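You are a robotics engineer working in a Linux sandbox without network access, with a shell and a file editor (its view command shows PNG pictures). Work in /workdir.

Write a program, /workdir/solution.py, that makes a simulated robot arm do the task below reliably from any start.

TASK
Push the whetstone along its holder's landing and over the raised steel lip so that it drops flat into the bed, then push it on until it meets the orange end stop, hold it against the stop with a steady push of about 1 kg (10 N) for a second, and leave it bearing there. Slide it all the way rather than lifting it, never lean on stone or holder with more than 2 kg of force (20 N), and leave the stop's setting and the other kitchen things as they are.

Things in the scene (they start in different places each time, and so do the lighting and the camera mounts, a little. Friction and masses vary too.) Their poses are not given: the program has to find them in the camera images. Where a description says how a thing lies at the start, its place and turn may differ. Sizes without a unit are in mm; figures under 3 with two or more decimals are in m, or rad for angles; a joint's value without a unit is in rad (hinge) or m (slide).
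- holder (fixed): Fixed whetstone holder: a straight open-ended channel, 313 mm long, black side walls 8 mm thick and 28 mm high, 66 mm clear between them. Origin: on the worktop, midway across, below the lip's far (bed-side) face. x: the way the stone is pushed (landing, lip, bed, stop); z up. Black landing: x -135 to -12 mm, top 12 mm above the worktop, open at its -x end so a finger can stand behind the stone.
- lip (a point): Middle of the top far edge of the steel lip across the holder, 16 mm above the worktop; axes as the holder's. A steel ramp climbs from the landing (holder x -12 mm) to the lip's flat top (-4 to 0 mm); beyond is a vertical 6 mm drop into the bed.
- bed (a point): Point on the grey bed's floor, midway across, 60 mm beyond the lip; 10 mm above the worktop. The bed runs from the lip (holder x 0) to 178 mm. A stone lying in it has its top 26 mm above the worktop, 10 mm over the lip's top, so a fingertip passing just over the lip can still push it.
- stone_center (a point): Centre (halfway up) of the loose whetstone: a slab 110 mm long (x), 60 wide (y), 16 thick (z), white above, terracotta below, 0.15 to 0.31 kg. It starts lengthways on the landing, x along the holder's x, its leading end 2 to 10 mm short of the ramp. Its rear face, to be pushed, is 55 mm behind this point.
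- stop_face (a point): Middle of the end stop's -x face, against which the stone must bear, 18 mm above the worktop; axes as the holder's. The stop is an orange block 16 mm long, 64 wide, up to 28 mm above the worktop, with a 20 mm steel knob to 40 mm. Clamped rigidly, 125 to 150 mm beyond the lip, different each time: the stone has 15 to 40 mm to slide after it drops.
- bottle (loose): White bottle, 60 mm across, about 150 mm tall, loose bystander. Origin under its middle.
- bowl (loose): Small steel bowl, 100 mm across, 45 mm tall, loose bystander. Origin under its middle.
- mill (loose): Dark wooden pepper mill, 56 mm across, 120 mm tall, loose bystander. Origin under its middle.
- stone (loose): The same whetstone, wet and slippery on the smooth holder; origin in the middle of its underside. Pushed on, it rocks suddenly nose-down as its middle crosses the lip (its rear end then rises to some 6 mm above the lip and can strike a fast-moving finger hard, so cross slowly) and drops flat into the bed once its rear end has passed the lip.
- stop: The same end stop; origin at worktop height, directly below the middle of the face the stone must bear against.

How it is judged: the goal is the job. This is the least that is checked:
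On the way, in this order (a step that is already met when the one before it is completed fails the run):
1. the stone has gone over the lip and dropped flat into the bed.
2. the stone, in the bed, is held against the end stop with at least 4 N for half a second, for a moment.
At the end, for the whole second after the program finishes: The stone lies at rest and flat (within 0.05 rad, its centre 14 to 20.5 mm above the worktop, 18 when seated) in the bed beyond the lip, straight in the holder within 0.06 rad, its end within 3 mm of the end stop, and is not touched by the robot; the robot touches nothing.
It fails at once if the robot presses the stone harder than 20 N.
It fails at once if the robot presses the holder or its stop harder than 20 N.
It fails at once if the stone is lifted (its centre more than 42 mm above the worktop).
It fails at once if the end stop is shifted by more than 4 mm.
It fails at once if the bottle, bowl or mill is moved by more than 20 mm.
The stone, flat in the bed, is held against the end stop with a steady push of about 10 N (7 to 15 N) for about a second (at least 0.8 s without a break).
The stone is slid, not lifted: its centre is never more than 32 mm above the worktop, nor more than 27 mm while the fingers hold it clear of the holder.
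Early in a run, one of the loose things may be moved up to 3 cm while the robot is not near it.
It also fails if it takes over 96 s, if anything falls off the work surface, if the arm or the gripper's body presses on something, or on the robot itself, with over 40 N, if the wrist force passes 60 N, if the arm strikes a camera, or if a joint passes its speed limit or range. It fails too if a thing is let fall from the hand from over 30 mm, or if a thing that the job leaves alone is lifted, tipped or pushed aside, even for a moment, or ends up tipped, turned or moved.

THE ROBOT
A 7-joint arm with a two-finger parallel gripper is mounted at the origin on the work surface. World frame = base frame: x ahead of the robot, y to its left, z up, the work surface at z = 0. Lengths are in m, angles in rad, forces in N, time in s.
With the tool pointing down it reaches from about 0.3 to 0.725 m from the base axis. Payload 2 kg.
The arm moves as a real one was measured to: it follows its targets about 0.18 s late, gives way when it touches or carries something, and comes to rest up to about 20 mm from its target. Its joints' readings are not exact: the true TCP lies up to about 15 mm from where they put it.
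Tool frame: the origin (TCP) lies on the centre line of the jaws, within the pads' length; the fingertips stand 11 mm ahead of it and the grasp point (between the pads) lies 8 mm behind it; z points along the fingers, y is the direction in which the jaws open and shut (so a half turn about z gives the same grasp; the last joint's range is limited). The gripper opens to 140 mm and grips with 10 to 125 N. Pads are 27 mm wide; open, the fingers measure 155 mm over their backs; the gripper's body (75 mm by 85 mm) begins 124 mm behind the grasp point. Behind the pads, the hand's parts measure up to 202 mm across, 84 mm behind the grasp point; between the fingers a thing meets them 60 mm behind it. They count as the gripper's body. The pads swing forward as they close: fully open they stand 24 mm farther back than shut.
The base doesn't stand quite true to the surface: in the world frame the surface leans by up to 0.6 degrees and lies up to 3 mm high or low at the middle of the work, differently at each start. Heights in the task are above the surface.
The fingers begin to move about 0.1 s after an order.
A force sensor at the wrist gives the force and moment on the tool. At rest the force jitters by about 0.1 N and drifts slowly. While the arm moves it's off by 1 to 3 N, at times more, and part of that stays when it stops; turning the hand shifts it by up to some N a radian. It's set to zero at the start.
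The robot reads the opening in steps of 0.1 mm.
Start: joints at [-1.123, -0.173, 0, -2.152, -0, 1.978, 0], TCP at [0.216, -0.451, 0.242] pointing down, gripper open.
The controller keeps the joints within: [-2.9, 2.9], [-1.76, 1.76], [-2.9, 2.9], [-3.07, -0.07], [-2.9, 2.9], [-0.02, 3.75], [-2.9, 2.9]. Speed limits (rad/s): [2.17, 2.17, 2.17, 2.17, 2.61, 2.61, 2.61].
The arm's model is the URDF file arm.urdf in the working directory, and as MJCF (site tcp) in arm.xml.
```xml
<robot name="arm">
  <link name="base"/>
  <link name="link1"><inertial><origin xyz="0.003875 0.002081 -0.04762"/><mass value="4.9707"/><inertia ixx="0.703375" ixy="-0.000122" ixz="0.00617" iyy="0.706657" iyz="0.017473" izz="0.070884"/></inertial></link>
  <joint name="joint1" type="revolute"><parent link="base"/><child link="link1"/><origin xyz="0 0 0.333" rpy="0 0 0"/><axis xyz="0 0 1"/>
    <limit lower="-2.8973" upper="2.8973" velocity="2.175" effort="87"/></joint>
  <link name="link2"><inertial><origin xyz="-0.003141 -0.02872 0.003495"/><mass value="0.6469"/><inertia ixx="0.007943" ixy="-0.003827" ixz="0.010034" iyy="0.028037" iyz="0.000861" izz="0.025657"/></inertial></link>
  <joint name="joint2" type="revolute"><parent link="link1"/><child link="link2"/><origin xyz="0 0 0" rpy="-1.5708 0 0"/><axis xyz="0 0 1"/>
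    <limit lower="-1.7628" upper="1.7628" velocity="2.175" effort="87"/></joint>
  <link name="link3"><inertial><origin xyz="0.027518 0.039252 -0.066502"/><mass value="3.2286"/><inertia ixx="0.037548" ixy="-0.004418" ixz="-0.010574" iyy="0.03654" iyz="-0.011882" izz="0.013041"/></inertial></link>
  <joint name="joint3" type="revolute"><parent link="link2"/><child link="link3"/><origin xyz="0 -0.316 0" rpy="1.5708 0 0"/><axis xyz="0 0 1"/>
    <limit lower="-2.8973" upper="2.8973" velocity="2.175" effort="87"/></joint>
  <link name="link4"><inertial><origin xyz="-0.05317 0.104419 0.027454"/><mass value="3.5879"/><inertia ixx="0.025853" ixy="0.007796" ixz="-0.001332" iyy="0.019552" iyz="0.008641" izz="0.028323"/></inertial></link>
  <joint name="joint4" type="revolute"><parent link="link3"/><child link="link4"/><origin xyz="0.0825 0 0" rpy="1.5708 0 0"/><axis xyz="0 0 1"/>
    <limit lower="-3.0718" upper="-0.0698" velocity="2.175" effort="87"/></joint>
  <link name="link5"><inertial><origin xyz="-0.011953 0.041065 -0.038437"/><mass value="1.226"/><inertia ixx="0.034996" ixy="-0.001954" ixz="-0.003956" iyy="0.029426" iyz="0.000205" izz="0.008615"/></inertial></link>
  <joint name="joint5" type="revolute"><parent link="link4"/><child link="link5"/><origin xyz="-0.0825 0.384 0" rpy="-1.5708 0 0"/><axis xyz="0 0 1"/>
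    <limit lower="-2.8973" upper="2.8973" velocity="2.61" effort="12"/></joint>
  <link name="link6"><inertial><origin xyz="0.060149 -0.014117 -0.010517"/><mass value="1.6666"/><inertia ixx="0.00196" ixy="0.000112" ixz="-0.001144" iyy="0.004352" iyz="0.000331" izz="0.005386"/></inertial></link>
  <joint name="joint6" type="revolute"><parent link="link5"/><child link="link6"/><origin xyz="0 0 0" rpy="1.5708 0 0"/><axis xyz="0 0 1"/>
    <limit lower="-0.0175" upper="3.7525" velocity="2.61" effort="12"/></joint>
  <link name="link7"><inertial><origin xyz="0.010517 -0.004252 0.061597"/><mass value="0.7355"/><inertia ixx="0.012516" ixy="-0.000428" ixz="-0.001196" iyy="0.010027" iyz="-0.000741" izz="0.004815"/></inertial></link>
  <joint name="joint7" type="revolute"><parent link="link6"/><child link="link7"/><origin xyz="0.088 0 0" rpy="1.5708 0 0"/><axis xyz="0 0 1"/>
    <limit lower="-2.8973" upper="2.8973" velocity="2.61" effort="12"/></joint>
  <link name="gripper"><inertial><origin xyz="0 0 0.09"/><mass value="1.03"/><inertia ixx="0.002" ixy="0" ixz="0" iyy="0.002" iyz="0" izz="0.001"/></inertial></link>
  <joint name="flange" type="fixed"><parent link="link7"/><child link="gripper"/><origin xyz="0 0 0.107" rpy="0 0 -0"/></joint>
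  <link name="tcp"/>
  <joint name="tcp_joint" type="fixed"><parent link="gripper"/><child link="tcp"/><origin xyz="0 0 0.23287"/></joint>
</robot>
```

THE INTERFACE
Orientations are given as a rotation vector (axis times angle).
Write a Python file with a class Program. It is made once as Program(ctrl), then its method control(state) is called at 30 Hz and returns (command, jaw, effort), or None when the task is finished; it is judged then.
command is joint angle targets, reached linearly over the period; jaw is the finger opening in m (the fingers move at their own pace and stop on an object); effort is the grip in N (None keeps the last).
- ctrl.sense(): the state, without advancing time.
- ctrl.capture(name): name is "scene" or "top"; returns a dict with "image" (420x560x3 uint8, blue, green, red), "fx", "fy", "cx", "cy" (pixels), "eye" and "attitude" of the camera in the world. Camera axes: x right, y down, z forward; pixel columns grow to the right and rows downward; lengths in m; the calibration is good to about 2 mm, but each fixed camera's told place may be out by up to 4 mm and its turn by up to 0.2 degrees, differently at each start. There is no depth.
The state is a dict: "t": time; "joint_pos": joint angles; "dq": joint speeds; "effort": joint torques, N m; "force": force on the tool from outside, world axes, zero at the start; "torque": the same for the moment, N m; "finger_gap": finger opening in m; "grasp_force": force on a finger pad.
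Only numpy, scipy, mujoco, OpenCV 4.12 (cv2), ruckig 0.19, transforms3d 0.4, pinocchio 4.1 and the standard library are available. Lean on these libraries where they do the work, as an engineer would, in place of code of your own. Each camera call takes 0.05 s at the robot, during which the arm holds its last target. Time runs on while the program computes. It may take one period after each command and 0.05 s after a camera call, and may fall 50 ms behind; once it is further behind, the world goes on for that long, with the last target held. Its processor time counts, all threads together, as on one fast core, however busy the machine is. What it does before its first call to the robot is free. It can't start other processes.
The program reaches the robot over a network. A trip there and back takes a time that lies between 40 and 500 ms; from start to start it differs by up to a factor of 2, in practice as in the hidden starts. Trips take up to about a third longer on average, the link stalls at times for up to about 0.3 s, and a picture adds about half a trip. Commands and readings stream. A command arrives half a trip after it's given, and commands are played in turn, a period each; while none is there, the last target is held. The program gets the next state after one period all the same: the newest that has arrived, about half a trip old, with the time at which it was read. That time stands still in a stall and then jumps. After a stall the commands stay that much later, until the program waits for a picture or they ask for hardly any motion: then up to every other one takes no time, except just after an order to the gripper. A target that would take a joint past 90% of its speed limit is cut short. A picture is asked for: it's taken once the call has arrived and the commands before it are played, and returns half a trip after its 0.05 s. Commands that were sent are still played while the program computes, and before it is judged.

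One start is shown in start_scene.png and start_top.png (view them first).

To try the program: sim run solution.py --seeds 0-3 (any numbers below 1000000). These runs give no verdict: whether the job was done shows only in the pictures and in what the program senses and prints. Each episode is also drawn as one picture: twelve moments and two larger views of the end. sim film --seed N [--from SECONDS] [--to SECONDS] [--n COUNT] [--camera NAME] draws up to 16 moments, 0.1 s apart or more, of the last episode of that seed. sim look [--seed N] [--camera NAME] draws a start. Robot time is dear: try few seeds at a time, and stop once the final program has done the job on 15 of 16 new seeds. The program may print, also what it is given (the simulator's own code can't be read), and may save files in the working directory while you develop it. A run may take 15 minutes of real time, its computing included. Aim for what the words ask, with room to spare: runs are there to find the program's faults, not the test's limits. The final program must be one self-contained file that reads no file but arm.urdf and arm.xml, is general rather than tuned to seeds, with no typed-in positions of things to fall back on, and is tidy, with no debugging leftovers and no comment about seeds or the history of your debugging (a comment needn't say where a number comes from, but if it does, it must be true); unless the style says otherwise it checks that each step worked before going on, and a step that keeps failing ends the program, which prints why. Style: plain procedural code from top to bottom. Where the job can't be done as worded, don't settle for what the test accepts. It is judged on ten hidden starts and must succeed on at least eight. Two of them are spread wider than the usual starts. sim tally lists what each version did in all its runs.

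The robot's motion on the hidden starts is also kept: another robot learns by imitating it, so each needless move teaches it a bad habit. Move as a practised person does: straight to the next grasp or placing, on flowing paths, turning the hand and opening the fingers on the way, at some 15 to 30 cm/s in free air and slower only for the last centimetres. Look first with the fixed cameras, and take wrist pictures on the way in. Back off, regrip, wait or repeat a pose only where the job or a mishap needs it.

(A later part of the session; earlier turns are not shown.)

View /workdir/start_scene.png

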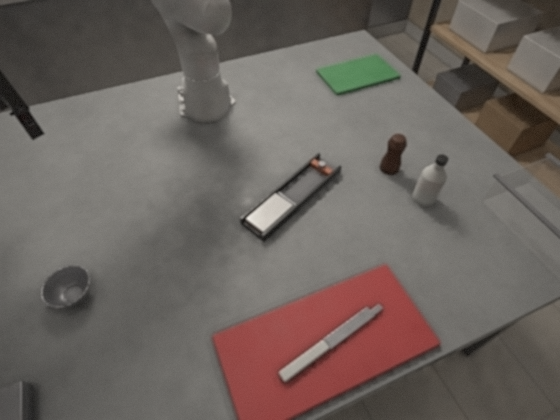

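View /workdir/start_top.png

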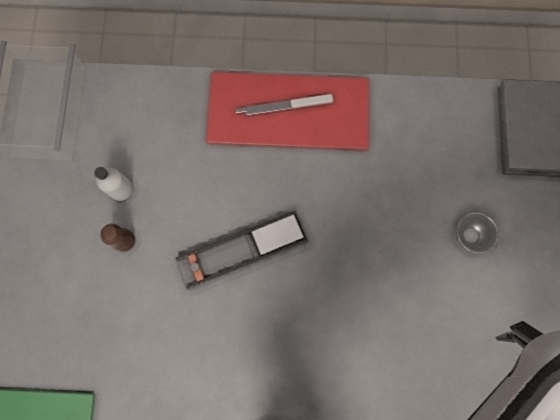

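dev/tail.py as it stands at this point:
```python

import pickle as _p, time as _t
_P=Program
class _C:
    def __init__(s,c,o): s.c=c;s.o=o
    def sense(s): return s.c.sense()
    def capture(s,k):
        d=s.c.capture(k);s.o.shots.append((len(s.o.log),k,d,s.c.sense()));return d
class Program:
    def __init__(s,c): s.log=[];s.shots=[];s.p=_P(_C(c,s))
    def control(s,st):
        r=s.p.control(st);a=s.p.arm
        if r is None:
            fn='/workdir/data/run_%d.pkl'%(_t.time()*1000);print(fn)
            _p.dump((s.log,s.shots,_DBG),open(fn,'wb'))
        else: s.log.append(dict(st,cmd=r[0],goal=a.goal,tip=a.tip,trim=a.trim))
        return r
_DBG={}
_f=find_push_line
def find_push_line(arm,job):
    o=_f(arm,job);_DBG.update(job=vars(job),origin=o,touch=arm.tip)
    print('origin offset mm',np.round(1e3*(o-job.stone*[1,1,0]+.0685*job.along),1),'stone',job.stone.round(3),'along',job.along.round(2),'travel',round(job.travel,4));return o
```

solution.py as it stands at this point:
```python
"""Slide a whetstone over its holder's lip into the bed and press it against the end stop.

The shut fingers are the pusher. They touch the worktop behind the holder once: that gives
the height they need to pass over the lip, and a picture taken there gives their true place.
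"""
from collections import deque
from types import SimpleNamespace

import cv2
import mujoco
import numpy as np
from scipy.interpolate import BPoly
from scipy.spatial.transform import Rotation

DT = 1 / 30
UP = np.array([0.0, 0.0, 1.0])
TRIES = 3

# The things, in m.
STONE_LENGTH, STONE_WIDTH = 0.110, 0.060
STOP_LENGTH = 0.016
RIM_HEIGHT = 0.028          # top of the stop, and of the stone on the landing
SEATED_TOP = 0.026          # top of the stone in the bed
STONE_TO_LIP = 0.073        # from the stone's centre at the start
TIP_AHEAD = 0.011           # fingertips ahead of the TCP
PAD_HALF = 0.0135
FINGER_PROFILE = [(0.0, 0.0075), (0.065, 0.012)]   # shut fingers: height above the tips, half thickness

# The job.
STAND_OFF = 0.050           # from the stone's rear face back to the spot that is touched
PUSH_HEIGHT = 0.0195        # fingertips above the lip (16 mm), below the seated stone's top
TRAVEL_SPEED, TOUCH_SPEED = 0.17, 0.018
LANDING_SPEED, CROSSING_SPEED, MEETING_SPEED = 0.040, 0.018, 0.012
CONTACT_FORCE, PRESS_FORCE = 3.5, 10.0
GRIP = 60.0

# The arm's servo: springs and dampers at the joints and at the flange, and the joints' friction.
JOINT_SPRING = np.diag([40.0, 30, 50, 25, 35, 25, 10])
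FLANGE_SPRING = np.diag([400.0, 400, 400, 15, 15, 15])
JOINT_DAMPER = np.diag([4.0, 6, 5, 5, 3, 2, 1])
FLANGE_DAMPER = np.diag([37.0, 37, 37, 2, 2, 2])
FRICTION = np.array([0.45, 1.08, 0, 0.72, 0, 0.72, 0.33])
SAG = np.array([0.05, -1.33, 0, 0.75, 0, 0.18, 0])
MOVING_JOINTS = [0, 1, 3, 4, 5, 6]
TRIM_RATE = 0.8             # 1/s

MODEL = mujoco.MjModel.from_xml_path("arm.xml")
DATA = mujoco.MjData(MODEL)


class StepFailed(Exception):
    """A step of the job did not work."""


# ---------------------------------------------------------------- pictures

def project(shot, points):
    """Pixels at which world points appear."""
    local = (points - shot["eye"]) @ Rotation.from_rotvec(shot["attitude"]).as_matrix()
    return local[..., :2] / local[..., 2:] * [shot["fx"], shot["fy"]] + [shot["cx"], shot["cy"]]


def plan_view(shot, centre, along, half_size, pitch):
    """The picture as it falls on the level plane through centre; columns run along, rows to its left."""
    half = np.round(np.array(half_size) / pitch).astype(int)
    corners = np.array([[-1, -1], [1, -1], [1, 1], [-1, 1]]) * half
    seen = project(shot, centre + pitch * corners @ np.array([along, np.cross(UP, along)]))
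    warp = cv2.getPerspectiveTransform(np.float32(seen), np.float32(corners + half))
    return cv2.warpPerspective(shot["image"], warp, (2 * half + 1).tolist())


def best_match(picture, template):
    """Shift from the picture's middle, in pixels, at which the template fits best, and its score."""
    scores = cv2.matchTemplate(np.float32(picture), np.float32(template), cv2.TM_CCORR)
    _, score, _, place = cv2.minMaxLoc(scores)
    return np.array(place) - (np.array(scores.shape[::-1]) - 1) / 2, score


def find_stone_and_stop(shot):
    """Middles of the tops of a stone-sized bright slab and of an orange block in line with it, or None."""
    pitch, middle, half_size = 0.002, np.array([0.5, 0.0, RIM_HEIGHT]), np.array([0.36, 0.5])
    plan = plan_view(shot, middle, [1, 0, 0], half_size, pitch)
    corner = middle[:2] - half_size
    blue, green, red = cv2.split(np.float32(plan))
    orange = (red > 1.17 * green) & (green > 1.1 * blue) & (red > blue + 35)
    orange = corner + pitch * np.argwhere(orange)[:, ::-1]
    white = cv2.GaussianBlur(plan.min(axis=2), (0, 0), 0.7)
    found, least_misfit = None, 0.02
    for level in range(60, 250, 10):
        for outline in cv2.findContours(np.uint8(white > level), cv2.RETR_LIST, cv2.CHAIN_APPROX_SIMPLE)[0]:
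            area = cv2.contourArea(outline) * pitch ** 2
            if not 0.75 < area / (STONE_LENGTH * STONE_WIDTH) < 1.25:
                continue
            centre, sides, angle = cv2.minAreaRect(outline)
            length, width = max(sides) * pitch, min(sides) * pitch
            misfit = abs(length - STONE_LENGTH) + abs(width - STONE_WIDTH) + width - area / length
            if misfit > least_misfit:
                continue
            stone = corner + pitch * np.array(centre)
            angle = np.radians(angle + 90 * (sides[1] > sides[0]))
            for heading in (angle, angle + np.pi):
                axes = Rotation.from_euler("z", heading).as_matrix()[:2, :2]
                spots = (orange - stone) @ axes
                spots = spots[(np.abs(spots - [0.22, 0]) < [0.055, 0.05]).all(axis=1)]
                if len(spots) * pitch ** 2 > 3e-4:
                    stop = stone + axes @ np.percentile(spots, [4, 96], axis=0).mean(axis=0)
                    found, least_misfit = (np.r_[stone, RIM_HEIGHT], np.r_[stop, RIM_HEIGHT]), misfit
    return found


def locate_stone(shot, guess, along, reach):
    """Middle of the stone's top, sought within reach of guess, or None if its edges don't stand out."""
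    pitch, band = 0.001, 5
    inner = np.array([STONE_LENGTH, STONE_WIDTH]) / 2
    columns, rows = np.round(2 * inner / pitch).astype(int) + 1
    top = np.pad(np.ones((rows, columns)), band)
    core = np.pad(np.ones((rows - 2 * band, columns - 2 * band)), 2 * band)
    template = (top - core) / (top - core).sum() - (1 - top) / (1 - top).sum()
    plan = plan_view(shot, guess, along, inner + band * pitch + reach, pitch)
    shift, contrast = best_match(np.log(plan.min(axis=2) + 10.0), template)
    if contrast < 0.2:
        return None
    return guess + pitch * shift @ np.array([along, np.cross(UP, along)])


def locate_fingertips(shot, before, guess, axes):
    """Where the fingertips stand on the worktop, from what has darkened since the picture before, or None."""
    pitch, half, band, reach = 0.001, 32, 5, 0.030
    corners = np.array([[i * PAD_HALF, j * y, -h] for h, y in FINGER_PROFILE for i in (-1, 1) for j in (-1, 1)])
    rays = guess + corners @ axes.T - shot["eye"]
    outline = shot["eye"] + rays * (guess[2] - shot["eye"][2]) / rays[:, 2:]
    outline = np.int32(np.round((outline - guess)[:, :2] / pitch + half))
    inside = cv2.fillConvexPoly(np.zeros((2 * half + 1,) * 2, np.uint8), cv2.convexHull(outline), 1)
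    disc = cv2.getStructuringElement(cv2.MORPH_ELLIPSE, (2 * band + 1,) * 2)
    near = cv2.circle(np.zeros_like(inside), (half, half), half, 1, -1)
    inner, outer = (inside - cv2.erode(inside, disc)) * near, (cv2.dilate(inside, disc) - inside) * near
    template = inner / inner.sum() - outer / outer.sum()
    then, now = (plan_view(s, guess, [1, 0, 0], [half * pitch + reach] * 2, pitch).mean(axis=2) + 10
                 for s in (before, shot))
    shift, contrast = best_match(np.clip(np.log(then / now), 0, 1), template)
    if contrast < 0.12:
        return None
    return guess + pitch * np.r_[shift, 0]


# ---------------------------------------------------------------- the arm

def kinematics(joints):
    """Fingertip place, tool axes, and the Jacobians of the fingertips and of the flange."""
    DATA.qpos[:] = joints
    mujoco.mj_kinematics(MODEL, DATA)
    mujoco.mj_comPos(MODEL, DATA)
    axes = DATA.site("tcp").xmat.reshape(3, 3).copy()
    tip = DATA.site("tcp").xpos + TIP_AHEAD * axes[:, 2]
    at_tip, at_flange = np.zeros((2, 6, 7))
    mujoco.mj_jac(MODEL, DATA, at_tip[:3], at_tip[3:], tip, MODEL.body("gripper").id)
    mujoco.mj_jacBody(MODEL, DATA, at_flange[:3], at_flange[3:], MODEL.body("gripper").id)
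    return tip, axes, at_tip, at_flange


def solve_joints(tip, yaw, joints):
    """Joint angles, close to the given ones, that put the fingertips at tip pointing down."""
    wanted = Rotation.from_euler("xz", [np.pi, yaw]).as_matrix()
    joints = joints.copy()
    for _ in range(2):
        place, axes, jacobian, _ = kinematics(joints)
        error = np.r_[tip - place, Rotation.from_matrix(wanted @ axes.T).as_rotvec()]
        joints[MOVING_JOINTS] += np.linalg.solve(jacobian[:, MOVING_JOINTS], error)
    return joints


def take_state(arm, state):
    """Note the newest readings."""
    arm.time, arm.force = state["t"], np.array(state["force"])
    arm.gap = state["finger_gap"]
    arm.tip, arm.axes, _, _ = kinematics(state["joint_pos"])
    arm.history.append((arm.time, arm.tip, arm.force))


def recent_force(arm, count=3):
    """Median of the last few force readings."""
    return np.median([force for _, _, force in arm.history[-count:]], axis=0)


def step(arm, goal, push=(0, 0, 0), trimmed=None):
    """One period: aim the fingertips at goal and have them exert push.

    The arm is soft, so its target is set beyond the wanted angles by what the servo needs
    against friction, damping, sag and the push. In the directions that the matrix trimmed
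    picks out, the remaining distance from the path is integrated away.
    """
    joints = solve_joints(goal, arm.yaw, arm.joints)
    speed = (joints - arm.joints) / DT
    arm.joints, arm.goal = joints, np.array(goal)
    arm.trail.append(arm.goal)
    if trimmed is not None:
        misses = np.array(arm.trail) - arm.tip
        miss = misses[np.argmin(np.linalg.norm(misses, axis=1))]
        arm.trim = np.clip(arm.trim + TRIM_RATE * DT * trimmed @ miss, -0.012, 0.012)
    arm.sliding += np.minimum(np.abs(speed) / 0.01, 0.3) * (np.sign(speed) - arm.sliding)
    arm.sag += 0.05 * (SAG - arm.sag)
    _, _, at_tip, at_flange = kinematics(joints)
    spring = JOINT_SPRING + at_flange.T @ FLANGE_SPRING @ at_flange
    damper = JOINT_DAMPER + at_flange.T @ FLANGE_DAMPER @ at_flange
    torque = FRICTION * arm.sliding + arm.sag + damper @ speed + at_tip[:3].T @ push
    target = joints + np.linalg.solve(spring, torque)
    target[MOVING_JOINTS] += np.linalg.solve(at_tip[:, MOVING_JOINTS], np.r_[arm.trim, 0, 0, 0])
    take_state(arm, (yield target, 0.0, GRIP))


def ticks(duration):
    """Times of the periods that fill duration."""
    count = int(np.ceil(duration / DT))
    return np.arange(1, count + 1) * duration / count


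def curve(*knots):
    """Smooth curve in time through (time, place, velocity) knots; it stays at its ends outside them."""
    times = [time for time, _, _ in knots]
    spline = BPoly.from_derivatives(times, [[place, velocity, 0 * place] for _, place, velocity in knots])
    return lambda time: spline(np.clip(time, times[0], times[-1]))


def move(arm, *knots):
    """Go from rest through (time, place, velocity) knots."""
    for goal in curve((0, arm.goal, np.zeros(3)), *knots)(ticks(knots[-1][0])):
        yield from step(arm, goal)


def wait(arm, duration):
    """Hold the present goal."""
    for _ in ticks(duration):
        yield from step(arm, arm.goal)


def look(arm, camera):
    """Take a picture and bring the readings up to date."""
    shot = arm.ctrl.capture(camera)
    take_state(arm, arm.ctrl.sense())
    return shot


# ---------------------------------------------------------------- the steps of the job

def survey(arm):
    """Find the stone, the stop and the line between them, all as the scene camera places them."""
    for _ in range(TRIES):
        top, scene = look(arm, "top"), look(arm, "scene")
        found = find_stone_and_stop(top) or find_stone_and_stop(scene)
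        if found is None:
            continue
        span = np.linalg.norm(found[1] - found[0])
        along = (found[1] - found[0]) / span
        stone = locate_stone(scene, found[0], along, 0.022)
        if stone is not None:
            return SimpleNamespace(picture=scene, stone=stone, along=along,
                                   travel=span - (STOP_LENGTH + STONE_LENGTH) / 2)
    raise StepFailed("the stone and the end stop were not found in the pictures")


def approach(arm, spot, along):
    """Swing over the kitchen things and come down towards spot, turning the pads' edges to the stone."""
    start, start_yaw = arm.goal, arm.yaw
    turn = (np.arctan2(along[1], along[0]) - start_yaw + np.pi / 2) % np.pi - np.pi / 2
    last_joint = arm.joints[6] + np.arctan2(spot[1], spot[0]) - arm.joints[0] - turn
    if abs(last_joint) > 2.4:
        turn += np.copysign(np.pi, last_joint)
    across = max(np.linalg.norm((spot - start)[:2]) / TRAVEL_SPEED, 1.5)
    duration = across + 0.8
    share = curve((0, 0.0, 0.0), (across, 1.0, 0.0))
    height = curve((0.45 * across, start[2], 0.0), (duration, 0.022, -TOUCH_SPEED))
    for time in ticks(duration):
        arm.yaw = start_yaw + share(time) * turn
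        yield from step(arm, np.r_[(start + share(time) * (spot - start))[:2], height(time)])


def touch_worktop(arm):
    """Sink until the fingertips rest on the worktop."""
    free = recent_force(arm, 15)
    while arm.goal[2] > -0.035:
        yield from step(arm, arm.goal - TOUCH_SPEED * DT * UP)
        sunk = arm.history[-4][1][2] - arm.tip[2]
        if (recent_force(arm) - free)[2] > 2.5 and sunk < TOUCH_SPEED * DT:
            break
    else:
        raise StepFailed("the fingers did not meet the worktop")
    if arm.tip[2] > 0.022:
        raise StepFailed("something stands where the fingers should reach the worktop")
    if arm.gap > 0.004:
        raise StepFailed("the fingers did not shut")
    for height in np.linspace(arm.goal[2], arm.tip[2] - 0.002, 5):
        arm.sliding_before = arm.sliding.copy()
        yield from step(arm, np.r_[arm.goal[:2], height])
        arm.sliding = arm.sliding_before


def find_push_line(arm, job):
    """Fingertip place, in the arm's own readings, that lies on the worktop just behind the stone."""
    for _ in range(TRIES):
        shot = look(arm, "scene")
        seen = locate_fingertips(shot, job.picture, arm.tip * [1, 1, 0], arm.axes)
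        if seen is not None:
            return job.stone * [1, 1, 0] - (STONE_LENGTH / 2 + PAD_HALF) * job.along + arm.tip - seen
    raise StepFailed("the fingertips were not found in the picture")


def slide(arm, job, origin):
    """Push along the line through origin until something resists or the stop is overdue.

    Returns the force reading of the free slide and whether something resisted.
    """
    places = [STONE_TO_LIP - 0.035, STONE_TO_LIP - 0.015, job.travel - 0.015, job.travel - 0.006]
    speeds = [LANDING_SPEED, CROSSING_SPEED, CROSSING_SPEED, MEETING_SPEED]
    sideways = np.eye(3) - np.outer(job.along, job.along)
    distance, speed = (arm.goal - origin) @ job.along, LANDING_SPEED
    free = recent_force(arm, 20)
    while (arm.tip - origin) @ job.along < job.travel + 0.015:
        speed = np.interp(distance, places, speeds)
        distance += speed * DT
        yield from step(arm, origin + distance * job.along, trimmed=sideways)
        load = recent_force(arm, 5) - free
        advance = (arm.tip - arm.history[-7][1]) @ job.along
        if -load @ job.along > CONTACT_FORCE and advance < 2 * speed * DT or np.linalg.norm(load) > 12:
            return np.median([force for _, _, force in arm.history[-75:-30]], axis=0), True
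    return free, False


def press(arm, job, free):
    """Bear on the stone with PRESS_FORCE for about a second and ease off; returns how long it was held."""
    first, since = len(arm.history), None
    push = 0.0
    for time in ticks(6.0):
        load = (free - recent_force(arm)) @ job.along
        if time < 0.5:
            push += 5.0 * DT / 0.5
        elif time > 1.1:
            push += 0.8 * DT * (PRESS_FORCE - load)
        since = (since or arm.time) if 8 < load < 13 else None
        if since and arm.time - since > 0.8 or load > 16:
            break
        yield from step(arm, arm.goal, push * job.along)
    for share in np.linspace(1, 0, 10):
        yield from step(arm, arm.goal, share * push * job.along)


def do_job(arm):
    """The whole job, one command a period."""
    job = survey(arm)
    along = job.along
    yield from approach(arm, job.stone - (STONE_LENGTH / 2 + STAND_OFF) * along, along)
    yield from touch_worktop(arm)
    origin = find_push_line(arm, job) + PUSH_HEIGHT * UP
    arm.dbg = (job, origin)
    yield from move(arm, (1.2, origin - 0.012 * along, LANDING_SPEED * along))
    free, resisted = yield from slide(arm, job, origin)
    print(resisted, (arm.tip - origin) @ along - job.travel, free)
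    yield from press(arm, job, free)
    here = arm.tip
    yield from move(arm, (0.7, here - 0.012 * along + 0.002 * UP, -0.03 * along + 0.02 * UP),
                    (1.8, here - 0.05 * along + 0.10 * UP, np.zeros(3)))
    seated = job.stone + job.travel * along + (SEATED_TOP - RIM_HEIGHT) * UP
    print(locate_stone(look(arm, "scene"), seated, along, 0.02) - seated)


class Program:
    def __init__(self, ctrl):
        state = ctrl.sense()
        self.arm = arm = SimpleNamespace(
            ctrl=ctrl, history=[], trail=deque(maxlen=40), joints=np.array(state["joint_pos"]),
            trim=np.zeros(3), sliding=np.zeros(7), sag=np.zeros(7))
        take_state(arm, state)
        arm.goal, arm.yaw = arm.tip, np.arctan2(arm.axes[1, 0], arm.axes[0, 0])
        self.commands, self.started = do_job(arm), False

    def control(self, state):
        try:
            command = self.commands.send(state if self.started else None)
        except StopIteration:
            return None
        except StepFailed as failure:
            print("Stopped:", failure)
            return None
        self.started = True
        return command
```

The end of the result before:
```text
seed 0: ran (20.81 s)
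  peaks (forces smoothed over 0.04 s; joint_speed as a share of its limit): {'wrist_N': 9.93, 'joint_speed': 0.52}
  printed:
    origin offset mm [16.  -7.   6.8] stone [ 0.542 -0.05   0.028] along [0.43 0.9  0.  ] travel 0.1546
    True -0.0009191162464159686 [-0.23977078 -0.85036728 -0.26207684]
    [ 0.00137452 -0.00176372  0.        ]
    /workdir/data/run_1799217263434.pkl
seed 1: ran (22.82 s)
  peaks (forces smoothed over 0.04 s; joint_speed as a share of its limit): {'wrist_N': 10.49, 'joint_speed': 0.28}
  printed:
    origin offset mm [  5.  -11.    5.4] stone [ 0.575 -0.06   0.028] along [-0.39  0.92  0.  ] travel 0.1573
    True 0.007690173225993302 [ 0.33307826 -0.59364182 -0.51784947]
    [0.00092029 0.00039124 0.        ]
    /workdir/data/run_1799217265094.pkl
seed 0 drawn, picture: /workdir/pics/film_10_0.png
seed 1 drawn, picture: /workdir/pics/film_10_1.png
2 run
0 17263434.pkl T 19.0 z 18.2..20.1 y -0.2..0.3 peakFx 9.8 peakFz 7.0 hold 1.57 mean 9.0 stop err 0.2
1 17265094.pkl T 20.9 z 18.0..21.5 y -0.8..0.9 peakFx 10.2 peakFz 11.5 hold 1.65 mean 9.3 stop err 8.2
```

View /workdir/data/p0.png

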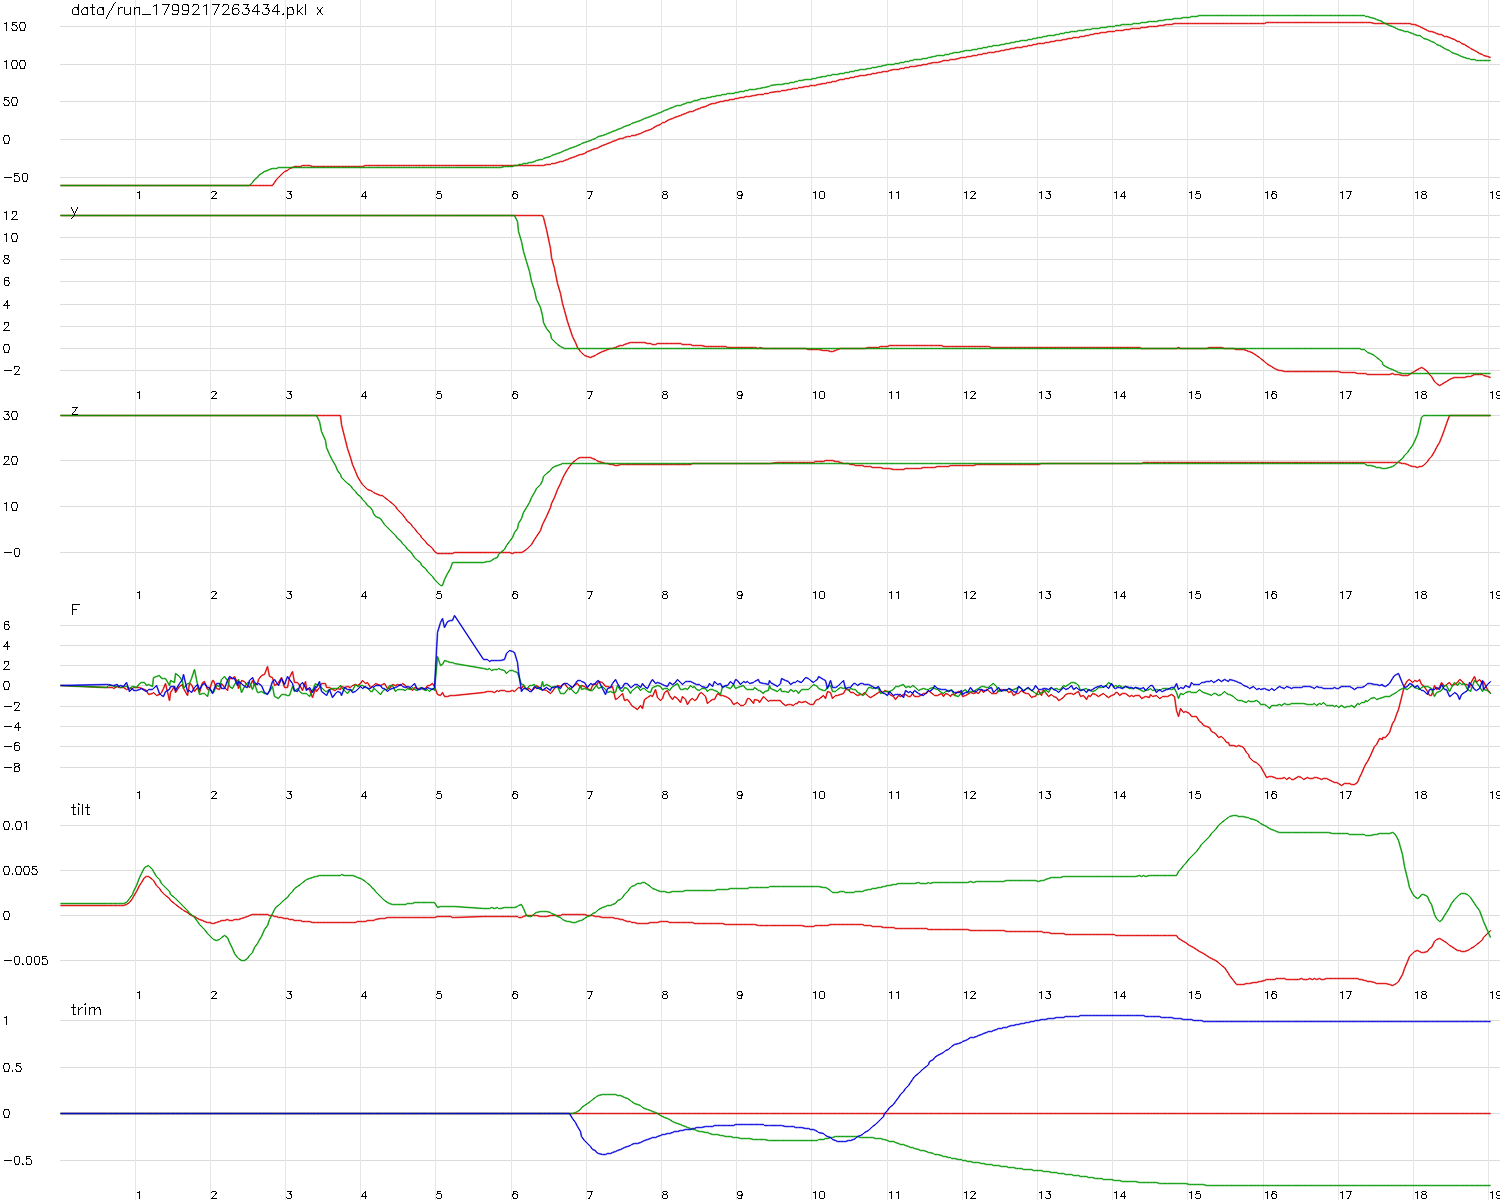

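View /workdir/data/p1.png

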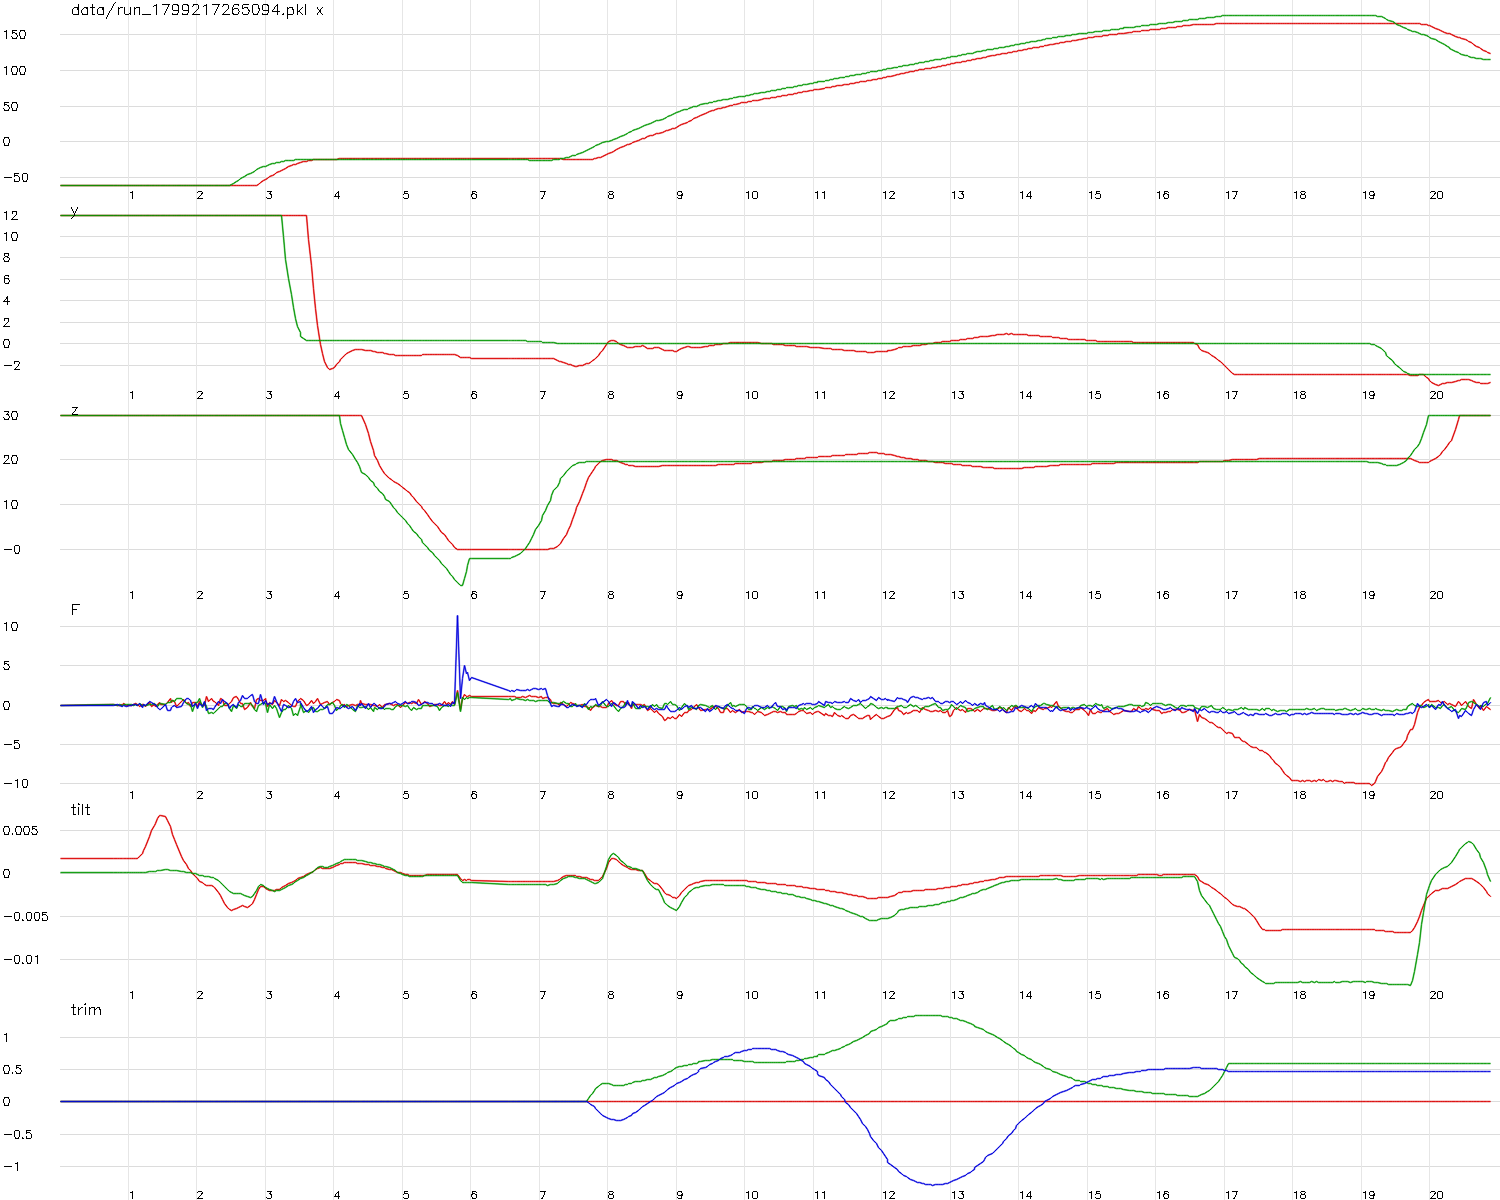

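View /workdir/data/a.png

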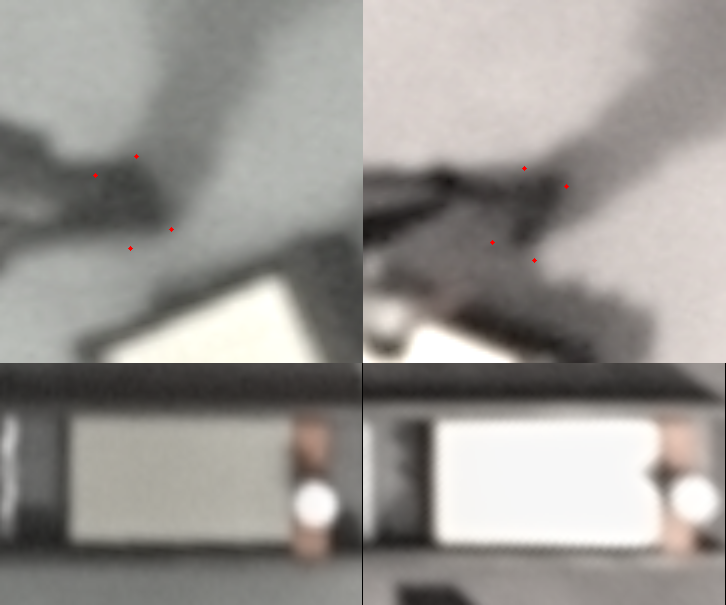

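```bash
cd /workdir; python - <<'E'
s=open('solution.py').read()
a=s.index('def touch_worktop');b=s.index('class Program')
s=s[:a]+'''def touch_worktop(arm):
    """Sink until the fingertips rest on the worktop; returns its height in the arm's own readings."""
    free = recent_force(arm, 15)
    while (recent_force(arm) - free)[2] < 2.5 or -recent_shift(arm, 3)[2] > TOUCH_SPEED * DT:
        if arm.goal[2] < -0.035:
            raise StepFailed("the fingers did not meet the worktop")
        yield from step(arm, arm.goal - TOUCH_SPEED * DT * UP)
    floor = arm.tip[2]
    if floor > 0.022:
        raise StepFailed("something stands where the fingers should reach the worktop")
    if arm.gap > 0.004:
        raise StepFailed("the fingers did not shut")
    for height in np.linspace(arm.goal[2], floor - 0.002, 5):
        yield from step(arm, np.r_[arm.goal[:2], height])
    return floor


def find_push_line(arm, job, floor):
    """Fingertip place, in the arm's own readings, at pushing height against the stone's rear face."""
    for _ in range(TRIES):
        shot = look(arm, "scene")
        seen = locate_fingertips(shot, job.picture, arm.tip - floor * UP, arm.axes)
        if seen is not None:
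            behind = job.stone - (STONE_LENGTH / 2 + PAD_HALF) * job.along
            return np.r_[behind[:2], PUSH_HEIGHT] + arm.tip - seen
    raise StepFailed("the fingertips were not found in the picture")


def slide(arm, job, origin):
    """Push along the line through origin; returns "at stop", "blocked" or "missed"."""
    places = [STONE_TO_LIP - 0.035, STONE_TO_LIP - 0.015, job.travel - 0.015, job.travel - 0.006]
    speeds = [LANDING_SPEED, CROSSING_SPEED, CROSSING_SPEED, MEETING_SPEED]
    sideways = np.eye(3) - np.outer(job.along, job.along)
    distance = (arm.goal - origin) @ job.along
    free = recent_force(arm, 10)
    while True:
        speed = np.interp(distance, places, speeds)
        distance += speed * DT
        yield from step(arm, origin + distance * job.along, trimmed=sideways)
        to_go = job.travel - (arm.tip - origin) @ job.along
        load = free - recent_force(arm, 5)
        stalled = recent_shift(arm, 6) @ job.along < 2 * speed * DT
        if to_go < STOP_TOLERANCE and stalled and load @ job.along > CONTACT_FORCE:
            return "at stop"
        if np.linalg.norm(load) > JAM_FORCE or distance > job.travel + 0.05:
            return "blocked"
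        if to_go < -STOP_TOLERANCE:
            return "missed"


def press(arm, along):
    """Bear on the stone with PRESS_FORCE for about a second and ease off; returns whether it was held."""
    sliding_force = np.median([force for _, _, force in arm.history[-75:-30]], axis=0)
    push, since, held = 0.0, None, False
    for time in ticks(6.0):
        load = (sliding_force - recent_force(arm)) @ along
        since = (since or arm.time) if abs(load - PRESS_FORCE) < 2.5 else None
        held = since is not None and arm.time - since > HOLD_SEEN
        if held or load > 16:
            break
        if time < 0.5:
            push += (PRESS_FORCE - CONTACT_FORCE) * DT / 0.5
        elif time > 1.0:
            push = min(push + 0.8 * DT * (PRESS_FORCE - load), 14.0)
        yield from step(arm, arm.goal, push * along)
    for share in np.linspace(1, 0, 10):
        yield from step(arm, arm.goal, share * push * along)
    return held


def withdraw(arm, along):
    """Come off the stone backwards, so as not to drag it up, then rise clear."""
    here = arm.goal + ((arm.tip - arm.goal) @ along) * along
    yield from move(arm, (0.7, here - 0.010 * along + 0.003 * UP, -0.03 * along + 0.02 * UP),
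                    (1.7, here - 0.05 * along + 0.10 * UP, np.zeros(3)))


def measure_progress(arm, job):
    """How far the stone has come from its start, by the scene camera."""
    halfway = job.stone + job.travel / 2 * job.along + (SEATED_TOP - RIM_HEIGHT) * UP
    for _ in range(TRIES):
        stone = locate_stone(look(arm, "scene"), halfway, job.along, [job.travel / 2 + 0.03, 0.01])
        if stone is not None:
            return (stone - job.stone) @ job.along
    raise StepFailed("the stone is no longer to be seen in the holder")


def do_job(arm):
    """The whole job, one command a period."""
    job = survey(arm)
    along = job.along
    yield from approach(arm, job.stone - (STONE_LENGTH / 2 + STAND_OFF) * along, along)
    floor = yield from touch_worktop(arm)
    origin = find_push_line(arm, job, floor)
    entry = (arm.goal - origin) @ along + 0.022
    yield from move(arm, (1.1, origin + entry * along, LANDING_SPEED * along))

    for attempt in range(1, TRIES + 1):
        outcome = yield from slide(arm, job, origin)
        held = outcome == "at stop" and (yield from press(arm, along))
        yield from withdraw(arm, along)
        progress = measure_progress(arm, job)
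        at_stop = abs(job.travel - progress) < 0.007
        if held and at_stop:
            print("Done: the stone lies against the end stop.")
            return
        print(f"Push {attempt} failed: fingers {outcome}, force {'held' if held else 'not held'}, "
              f"stone {1000 * (job.travel - progress):.0f} mm short of the stop.")
        if attempt == TRIES:
            raise StepFailed("the stone could not be pressed against the end stop")

        # Fingers that slipped over the stone were too high; fingers that were held up short of it too low.
        if outcome == "missed":
            origin = origin - 0.003 * UP
        elif not at_stop:
            origin = origin + 0.003 * UP
        entry = origin + (progress - 0.018) * along
        yield from move(arm, (1.1, entry + 0.03 * UP, -0.06 * UP),
                        (2.1, entry + 0.004 * along, CROSSING_SPEED * along))


'''+s[b:]
a=s.index('def wait(');b=s.index('def look(');s=s[:a]+s[b:]
s=s.replace('''def step(arm''','''def recent_shift(arm, count):
    """How far the fingertips have moved over the last few readings."""
    return arm.tip - arm.history[-1 - count][1]


def step(arm''')
s=s.replace("STAND_OFF = 0.050 ","STAND_OFF = 0.058 ").replace("0.17, 0.018","0.17, 0.015")
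s=s.replace("CONTACT_FORCE, PRESS_FORCE = 3.5, 10.0\n","""STOP_TOLERANCE = 0.015      # how far from its expected place the stop may be felt
CONTACT_FORCE, JAM_FORCE, PRESS_FORCE = 3.5, 8.0, 10.0
HOLD_SEEN = 0.75            # s; the link's delay and the easing off make the hold longer than this
""")
open('solution.py','w').write(s)
t=open('dev/tail.py').read()
t=t[:t.index('_f=find')]+'''_f=find_push_line
def find_push_line(arm,job,floor):
    o=_f(arm,job,floor);_DBG.update(job=vars(job),origin=o-[0,0,PUSH_HEIGHT],touch=arm.tip,floor=floor)
    print('origin offset mm',np.round(1e3*(o-job.stone*[1,1,0]+.0685*job.along-[0,0,PUSH_HEIGHT]),1),'stone',job.stone.round(3),'along',job.along.round(2),'travel',round(job.travel,4));return o
'''
open('dev/tail.py','w').write(t)
E
cat > dev/lip.py <<'E'
_w=withdraw
def withdraw(arm,along):
    o=_DBG['origin'];e=o+.136*along+.022*UP
    yield from move(arm,(1.0,e,np.zeros(3)))
    for _ in range(20): yield from step(arm,arm.goal)
    f=recent_force(arm,8)
    while (recent_force(arm)-f)[2]<3 and arm.goal[2]>o[2]-.005: yield from step(arm,arm.goal-.008*DT*UP)
    print('LIP at mm',round(1e3*(arm.tip[2]-_DBG['floor']),1))
    yield from move(arm,(.5,e,np.zeros(3)))
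    yield from _w(arm,along)
E
cat solution.py dev/tail.py dev/lip.py > dev/logged.py; sim run dev/logged.py --seeds 2-7; python dev/an.py 8
```

View /workdir/data/a.png

```text
seed 2: ran (24.02 s)
  peaks (forces smoothed over 0.04 s; joint_speed as a share of its limit): {'wrist_N': 11.51, 'joint_speed': 0.55}
  printed:
    origin offset mm [  6.  -11.    2.6] stone [ 0.481 -0.046  0.028] along [0.36 0.93 0.  ] travel 0.149
    LIP at mm 17.6
    Done: the stone lies against the end stop.
    /workdir/data/run_1799217402846.pkl
seed 3: ran (25.37 s)
  peaks (forces smoothed over 0.04 s; joint_speed as a share of its limit): {'wrist_N': 11.3, 'joint_speed': 0.37}
  printed:
    origin offset mm [ 5. -5.  2.] stone [ 0.5   -0.048  0.028] along [-0.08  1.    0.  ] travel 0.164
    LIP at mm 16.0
    Done: the stone lies against the end stop.
    /workdir/data/run_1799217406878.pkl
seed 4: ran (27.5 s)
  peaks (forces smoothed over 0.04 s; joint_speed as a share of its limit): {'wrist_N': 11.57, 'joint_speed': 0.49}
  printed:
    origin offset mm [16.  -7.   8.1] stone [0.538 0.046 0.028] along [0.37 0.93 0.  ] travel 0.1626
    LIP at mm 16.0
    Done: the stone lies against the end stop.
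    /workdir/data/run_1799217407948.pkl
seed 5: ran (24.72 s)
  peaks (forces smoothed over 0.04 s; joint_speed as a share of its limit): {'wrist_N': 11.44, 'joint_speed': 0.45}
  printed:
    origin offset mm [ 6.  -2.   3.1] stone [0.479 0.062 0.028] along [0.2  0.98 0.  ] travel 0.1465
    LIP at mm 18.0
    Done: the stone lies against the end stop.
    /workdir/data/run_1799217403851.pkl
seed 6: ran (25.94 s)
  peaks (forces smoothed over 0.04 s; joint_speed as a share of its limit): {'wrist_N': 12.85, 'joint_speed': 0.46}
  printed:
    origin offset mm [ 9.  -7.   7.3] stone [ 0.432 -0.003  0.028] along [0.11 0.99 0.  ] travel 0.1558
    LIP at mm 16.2
    Done: the stone lies against the end stop.
    /workdir/data/run_1799217446670.pkl
seed 7: ran (25.94 s)
  peaks (forces smoothed over 0.04 s; joint_speed as a share of its limit): {'wrist_N': 11.53, 'joint_speed': 0.46}
  printed:
    origin offset mm [13.  -4.   5.5] stone [0.513 0.085 0.028] along [0.25 0.97 0.  ] travel 0.1643
    LIP at mm 18.4
    Done: the stone lies against the end stop.
    /workdir/data/run_1799217445887.pkl
seed 2 drawn, picture: /workdir/pics/film_16_2.png
seed 3 drawn, picture: /workdir/pics/film_16_3.png
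seed 4 drawn, picture: /workdir/pics/film_16_4.png
seed 5 drawn, picture: /workdir/pics/film_16_5.png
seed 6 drawn, picture: /workdir/pics/film_16_6.png
seed 7 drawn, picture: /workdir/pics/film_16_7.png
6 run
0 17263434.pkl T 19.0 z 18.2..20.1 y -0.2..0.3 peakFx 9.8 peakFz 7.0 hold 1.57 mean 9.0 stop err 0.2
1 17265094.pkl T 20.9 z 18.0..21.5 y -0.8..0.9 peakFx 10.2 peakFz 11.5 hold 1.65 mean 9.3 stop err 8.2
2 17402846.pkl T 22.2 z 17.6..19.8 y -0.2..0.8 peakFx 11.8 peakFz 9.8 hold 1.58 mean 10.8 stop err 3.8
3 17403851.pkl T 22.8 z 18.3..19.6 y -0.1..0.4 peakFx 11.7 peakFz 10.4 hold 1.52 mean 10.4 stop err 2.2
4 17406878.pkl T 23.5 z 18.7..20.6 y -0.5..0.4 peakFx 11.3 peakFz 8.8 hold 1.52 mean 10.3 stop err 3.4
5 17407948.pkl T 25.4 z 18.5..20.6 y -0.4..0.5 peakFx 11.3 peakFz 9.1 hold 1.55 mean 10.3 stop err 2.8
6 17445887.pkl T 24.1 z 18.5..19.8 y -0.2..0.3 peakFx 11.9 peakFz 7.5 hold 1.54 mean 10.7 stop err 0.4
7 17446670.pkl T 23.9 z 18.4..19.5 y -0.7..0.4 peakFx 13.0 peakFz 6.7 hold 1.70 mean 11.1 stop err 5.4
```

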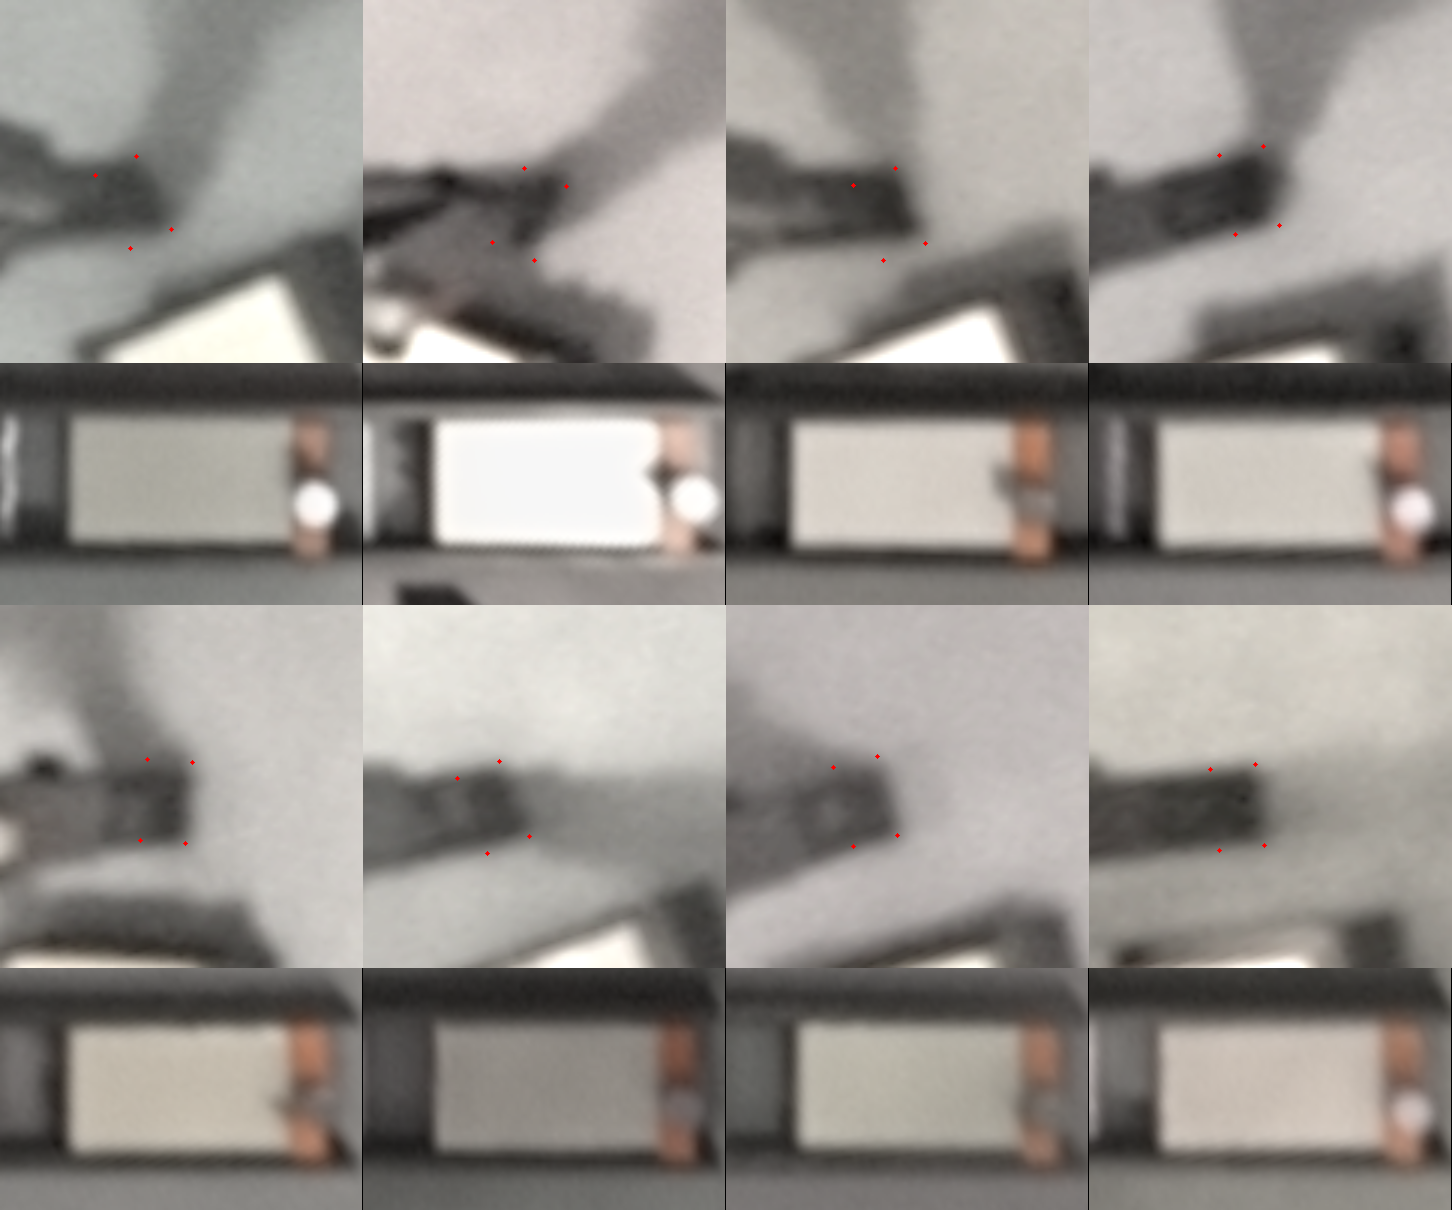

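```bash
cd /workdir; cat > dev/v3.py <<'E'
import sys,glob,pickle;sys.path.insert(0,'.');import solution as S;from solution import *
np.set_printoptions(precision=2,suppress=True,linewidth=170)
bm=S.best_match;last=[]
def b(p,t):
    r=bm(p,t);last.append(r[1]);return r
S.best_match=b
R=[pickle.load(open(f,'rb')) for f in sorted(glob.glob('data/run_*'))]
for ph,prof in((.0135,[(0,.0075),(.065,.012)]),(.011,[(0,.0075),(.065,.012)]),(.011,[(0,.005),(.065,.012)]),(.011,[(0,.004),(.065,.008)]),(.012,[(0,.004),(.065,.015)])):
    S.PAD_HALF=ph;S.FINGER_PROFILE=prof;out=[]
    for log,shots,dbg in R:
        j=dbg['job'];a=j['along'];i,k,d,s=shots[2];tip,ax,_,_=kinematics(s['joint_pos']);seen=locate_fingertips(d,shots[1][2],tip*[1,1,0],ax)
        off=tip-seen;far=max(l['tip']@a for l in log)
        out.append([1e3*(far-off@a-(j['stone']@a+j['travel']-.055-ph)),1e3*off@np.cross(UP,a),last[-1]])
    print(ph,prof);print(np.array(out).T)
for log,shots,dbg in R:
    j=dbg['job'];a=j['along'];h=j['stone']+j['travel']/2*a-.002*UP
    p=[((locate_stone(sh[2],h,a,[j['travel']/2+.03,.01])-j['stone'])@a,last[-1]) for sh in (shots[1],shots[-1])]
    print(round(1e3*p[0][0],1),round(1e3*(p[1][0]-j['travel']),1),round(p[0][1],2),round(p[1][1],2),[find_stone_and_stop(shots[i][2]) is not None for i in (0,1)])
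E
python dev/v3.py
```

```bash
cd /workdir; sim film --seed 7 --from 9 --to 19 --n 12
```

```text
0.0135 [(0, 0.0075), (0.065, 0.012)]
[[  0.17   8.24   3.83   3.03   3.42   2.39   1.11   5.18]
 [-17.45  -0.3   -9.59  -7.45  -4.6  -18.38 -14.81 -11.71]
 [  0.23   0.3    0.3    0.36   0.33   0.34   0.31   0.39]]
0.011 [(0, 0.0075), (0.065, 0.012)]
[[ -2.8    2.2   -1.83  -0.06   1.92   0.26  -0.17   1.69]
 [-16.12   0.37  -9.43  -5.29  -4.53 -17.45 -14.09 -11.6 ]
 [  0.28   0.33   0.41   0.48   0.36   0.41   0.33   0.48]]
0.011 [(0, 0.005), (0.065, 0.012)]
[[ -1.94   2.34  -1.1    0.14   1.69   0.07  -0.39   2.02]
 [-14.32   2.6   -7.57  -4.31  -1.53 -15.23 -10.93  -8.62]
 [  0.29   0.35   0.44   0.48   0.36   0.41   0.33   0.48]]
0.011 [(0, 0.004), (0.065, 0.008)]
[[ -2.41   1.95  -0.74   0.33   1.61   0.07  -0.39   2.13]
 [-12.98   3.52  -6.64  -3.33  -0.54 -15.23 -10.93  -7.63]
 [  0.31   0.36   0.45   0.49   0.36   0.42   0.34   0.48]]
0.012 [(0, 0.004), (0.065, 0.015)]
[[ -0.51   4.26  -0.67   1.14   2.69   1.44  -0.36   3.02]
 [-13.41   2.99  -6.27  -4.31  -1.53 -14.3  -10.68  -8.62]
 [  0.24   0.31   0.35   0.44   0.36   0.39   0.33   0.48]]
0.3 -0.3 0.5 0.44 [True, False]
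0.7 -0.7 0.6 0.48 [True, False]
-0.5 -3.5 0.6 0.57 [True, True]
0.2 -1.2 0.54 0.5 [True, True]
1.0 -2.0 0.57 0.51 [True, True]
-0.7 0.7 0.41 0.43 [True, True]
0.1 -0.1 0.47 0.46 [True, True]
0.9 0.1 0.42 0.41 [True, True]
```

```text
picture: /workdir/pics/part_0_7.png
```

View /workdir/pics/part_0_7.png

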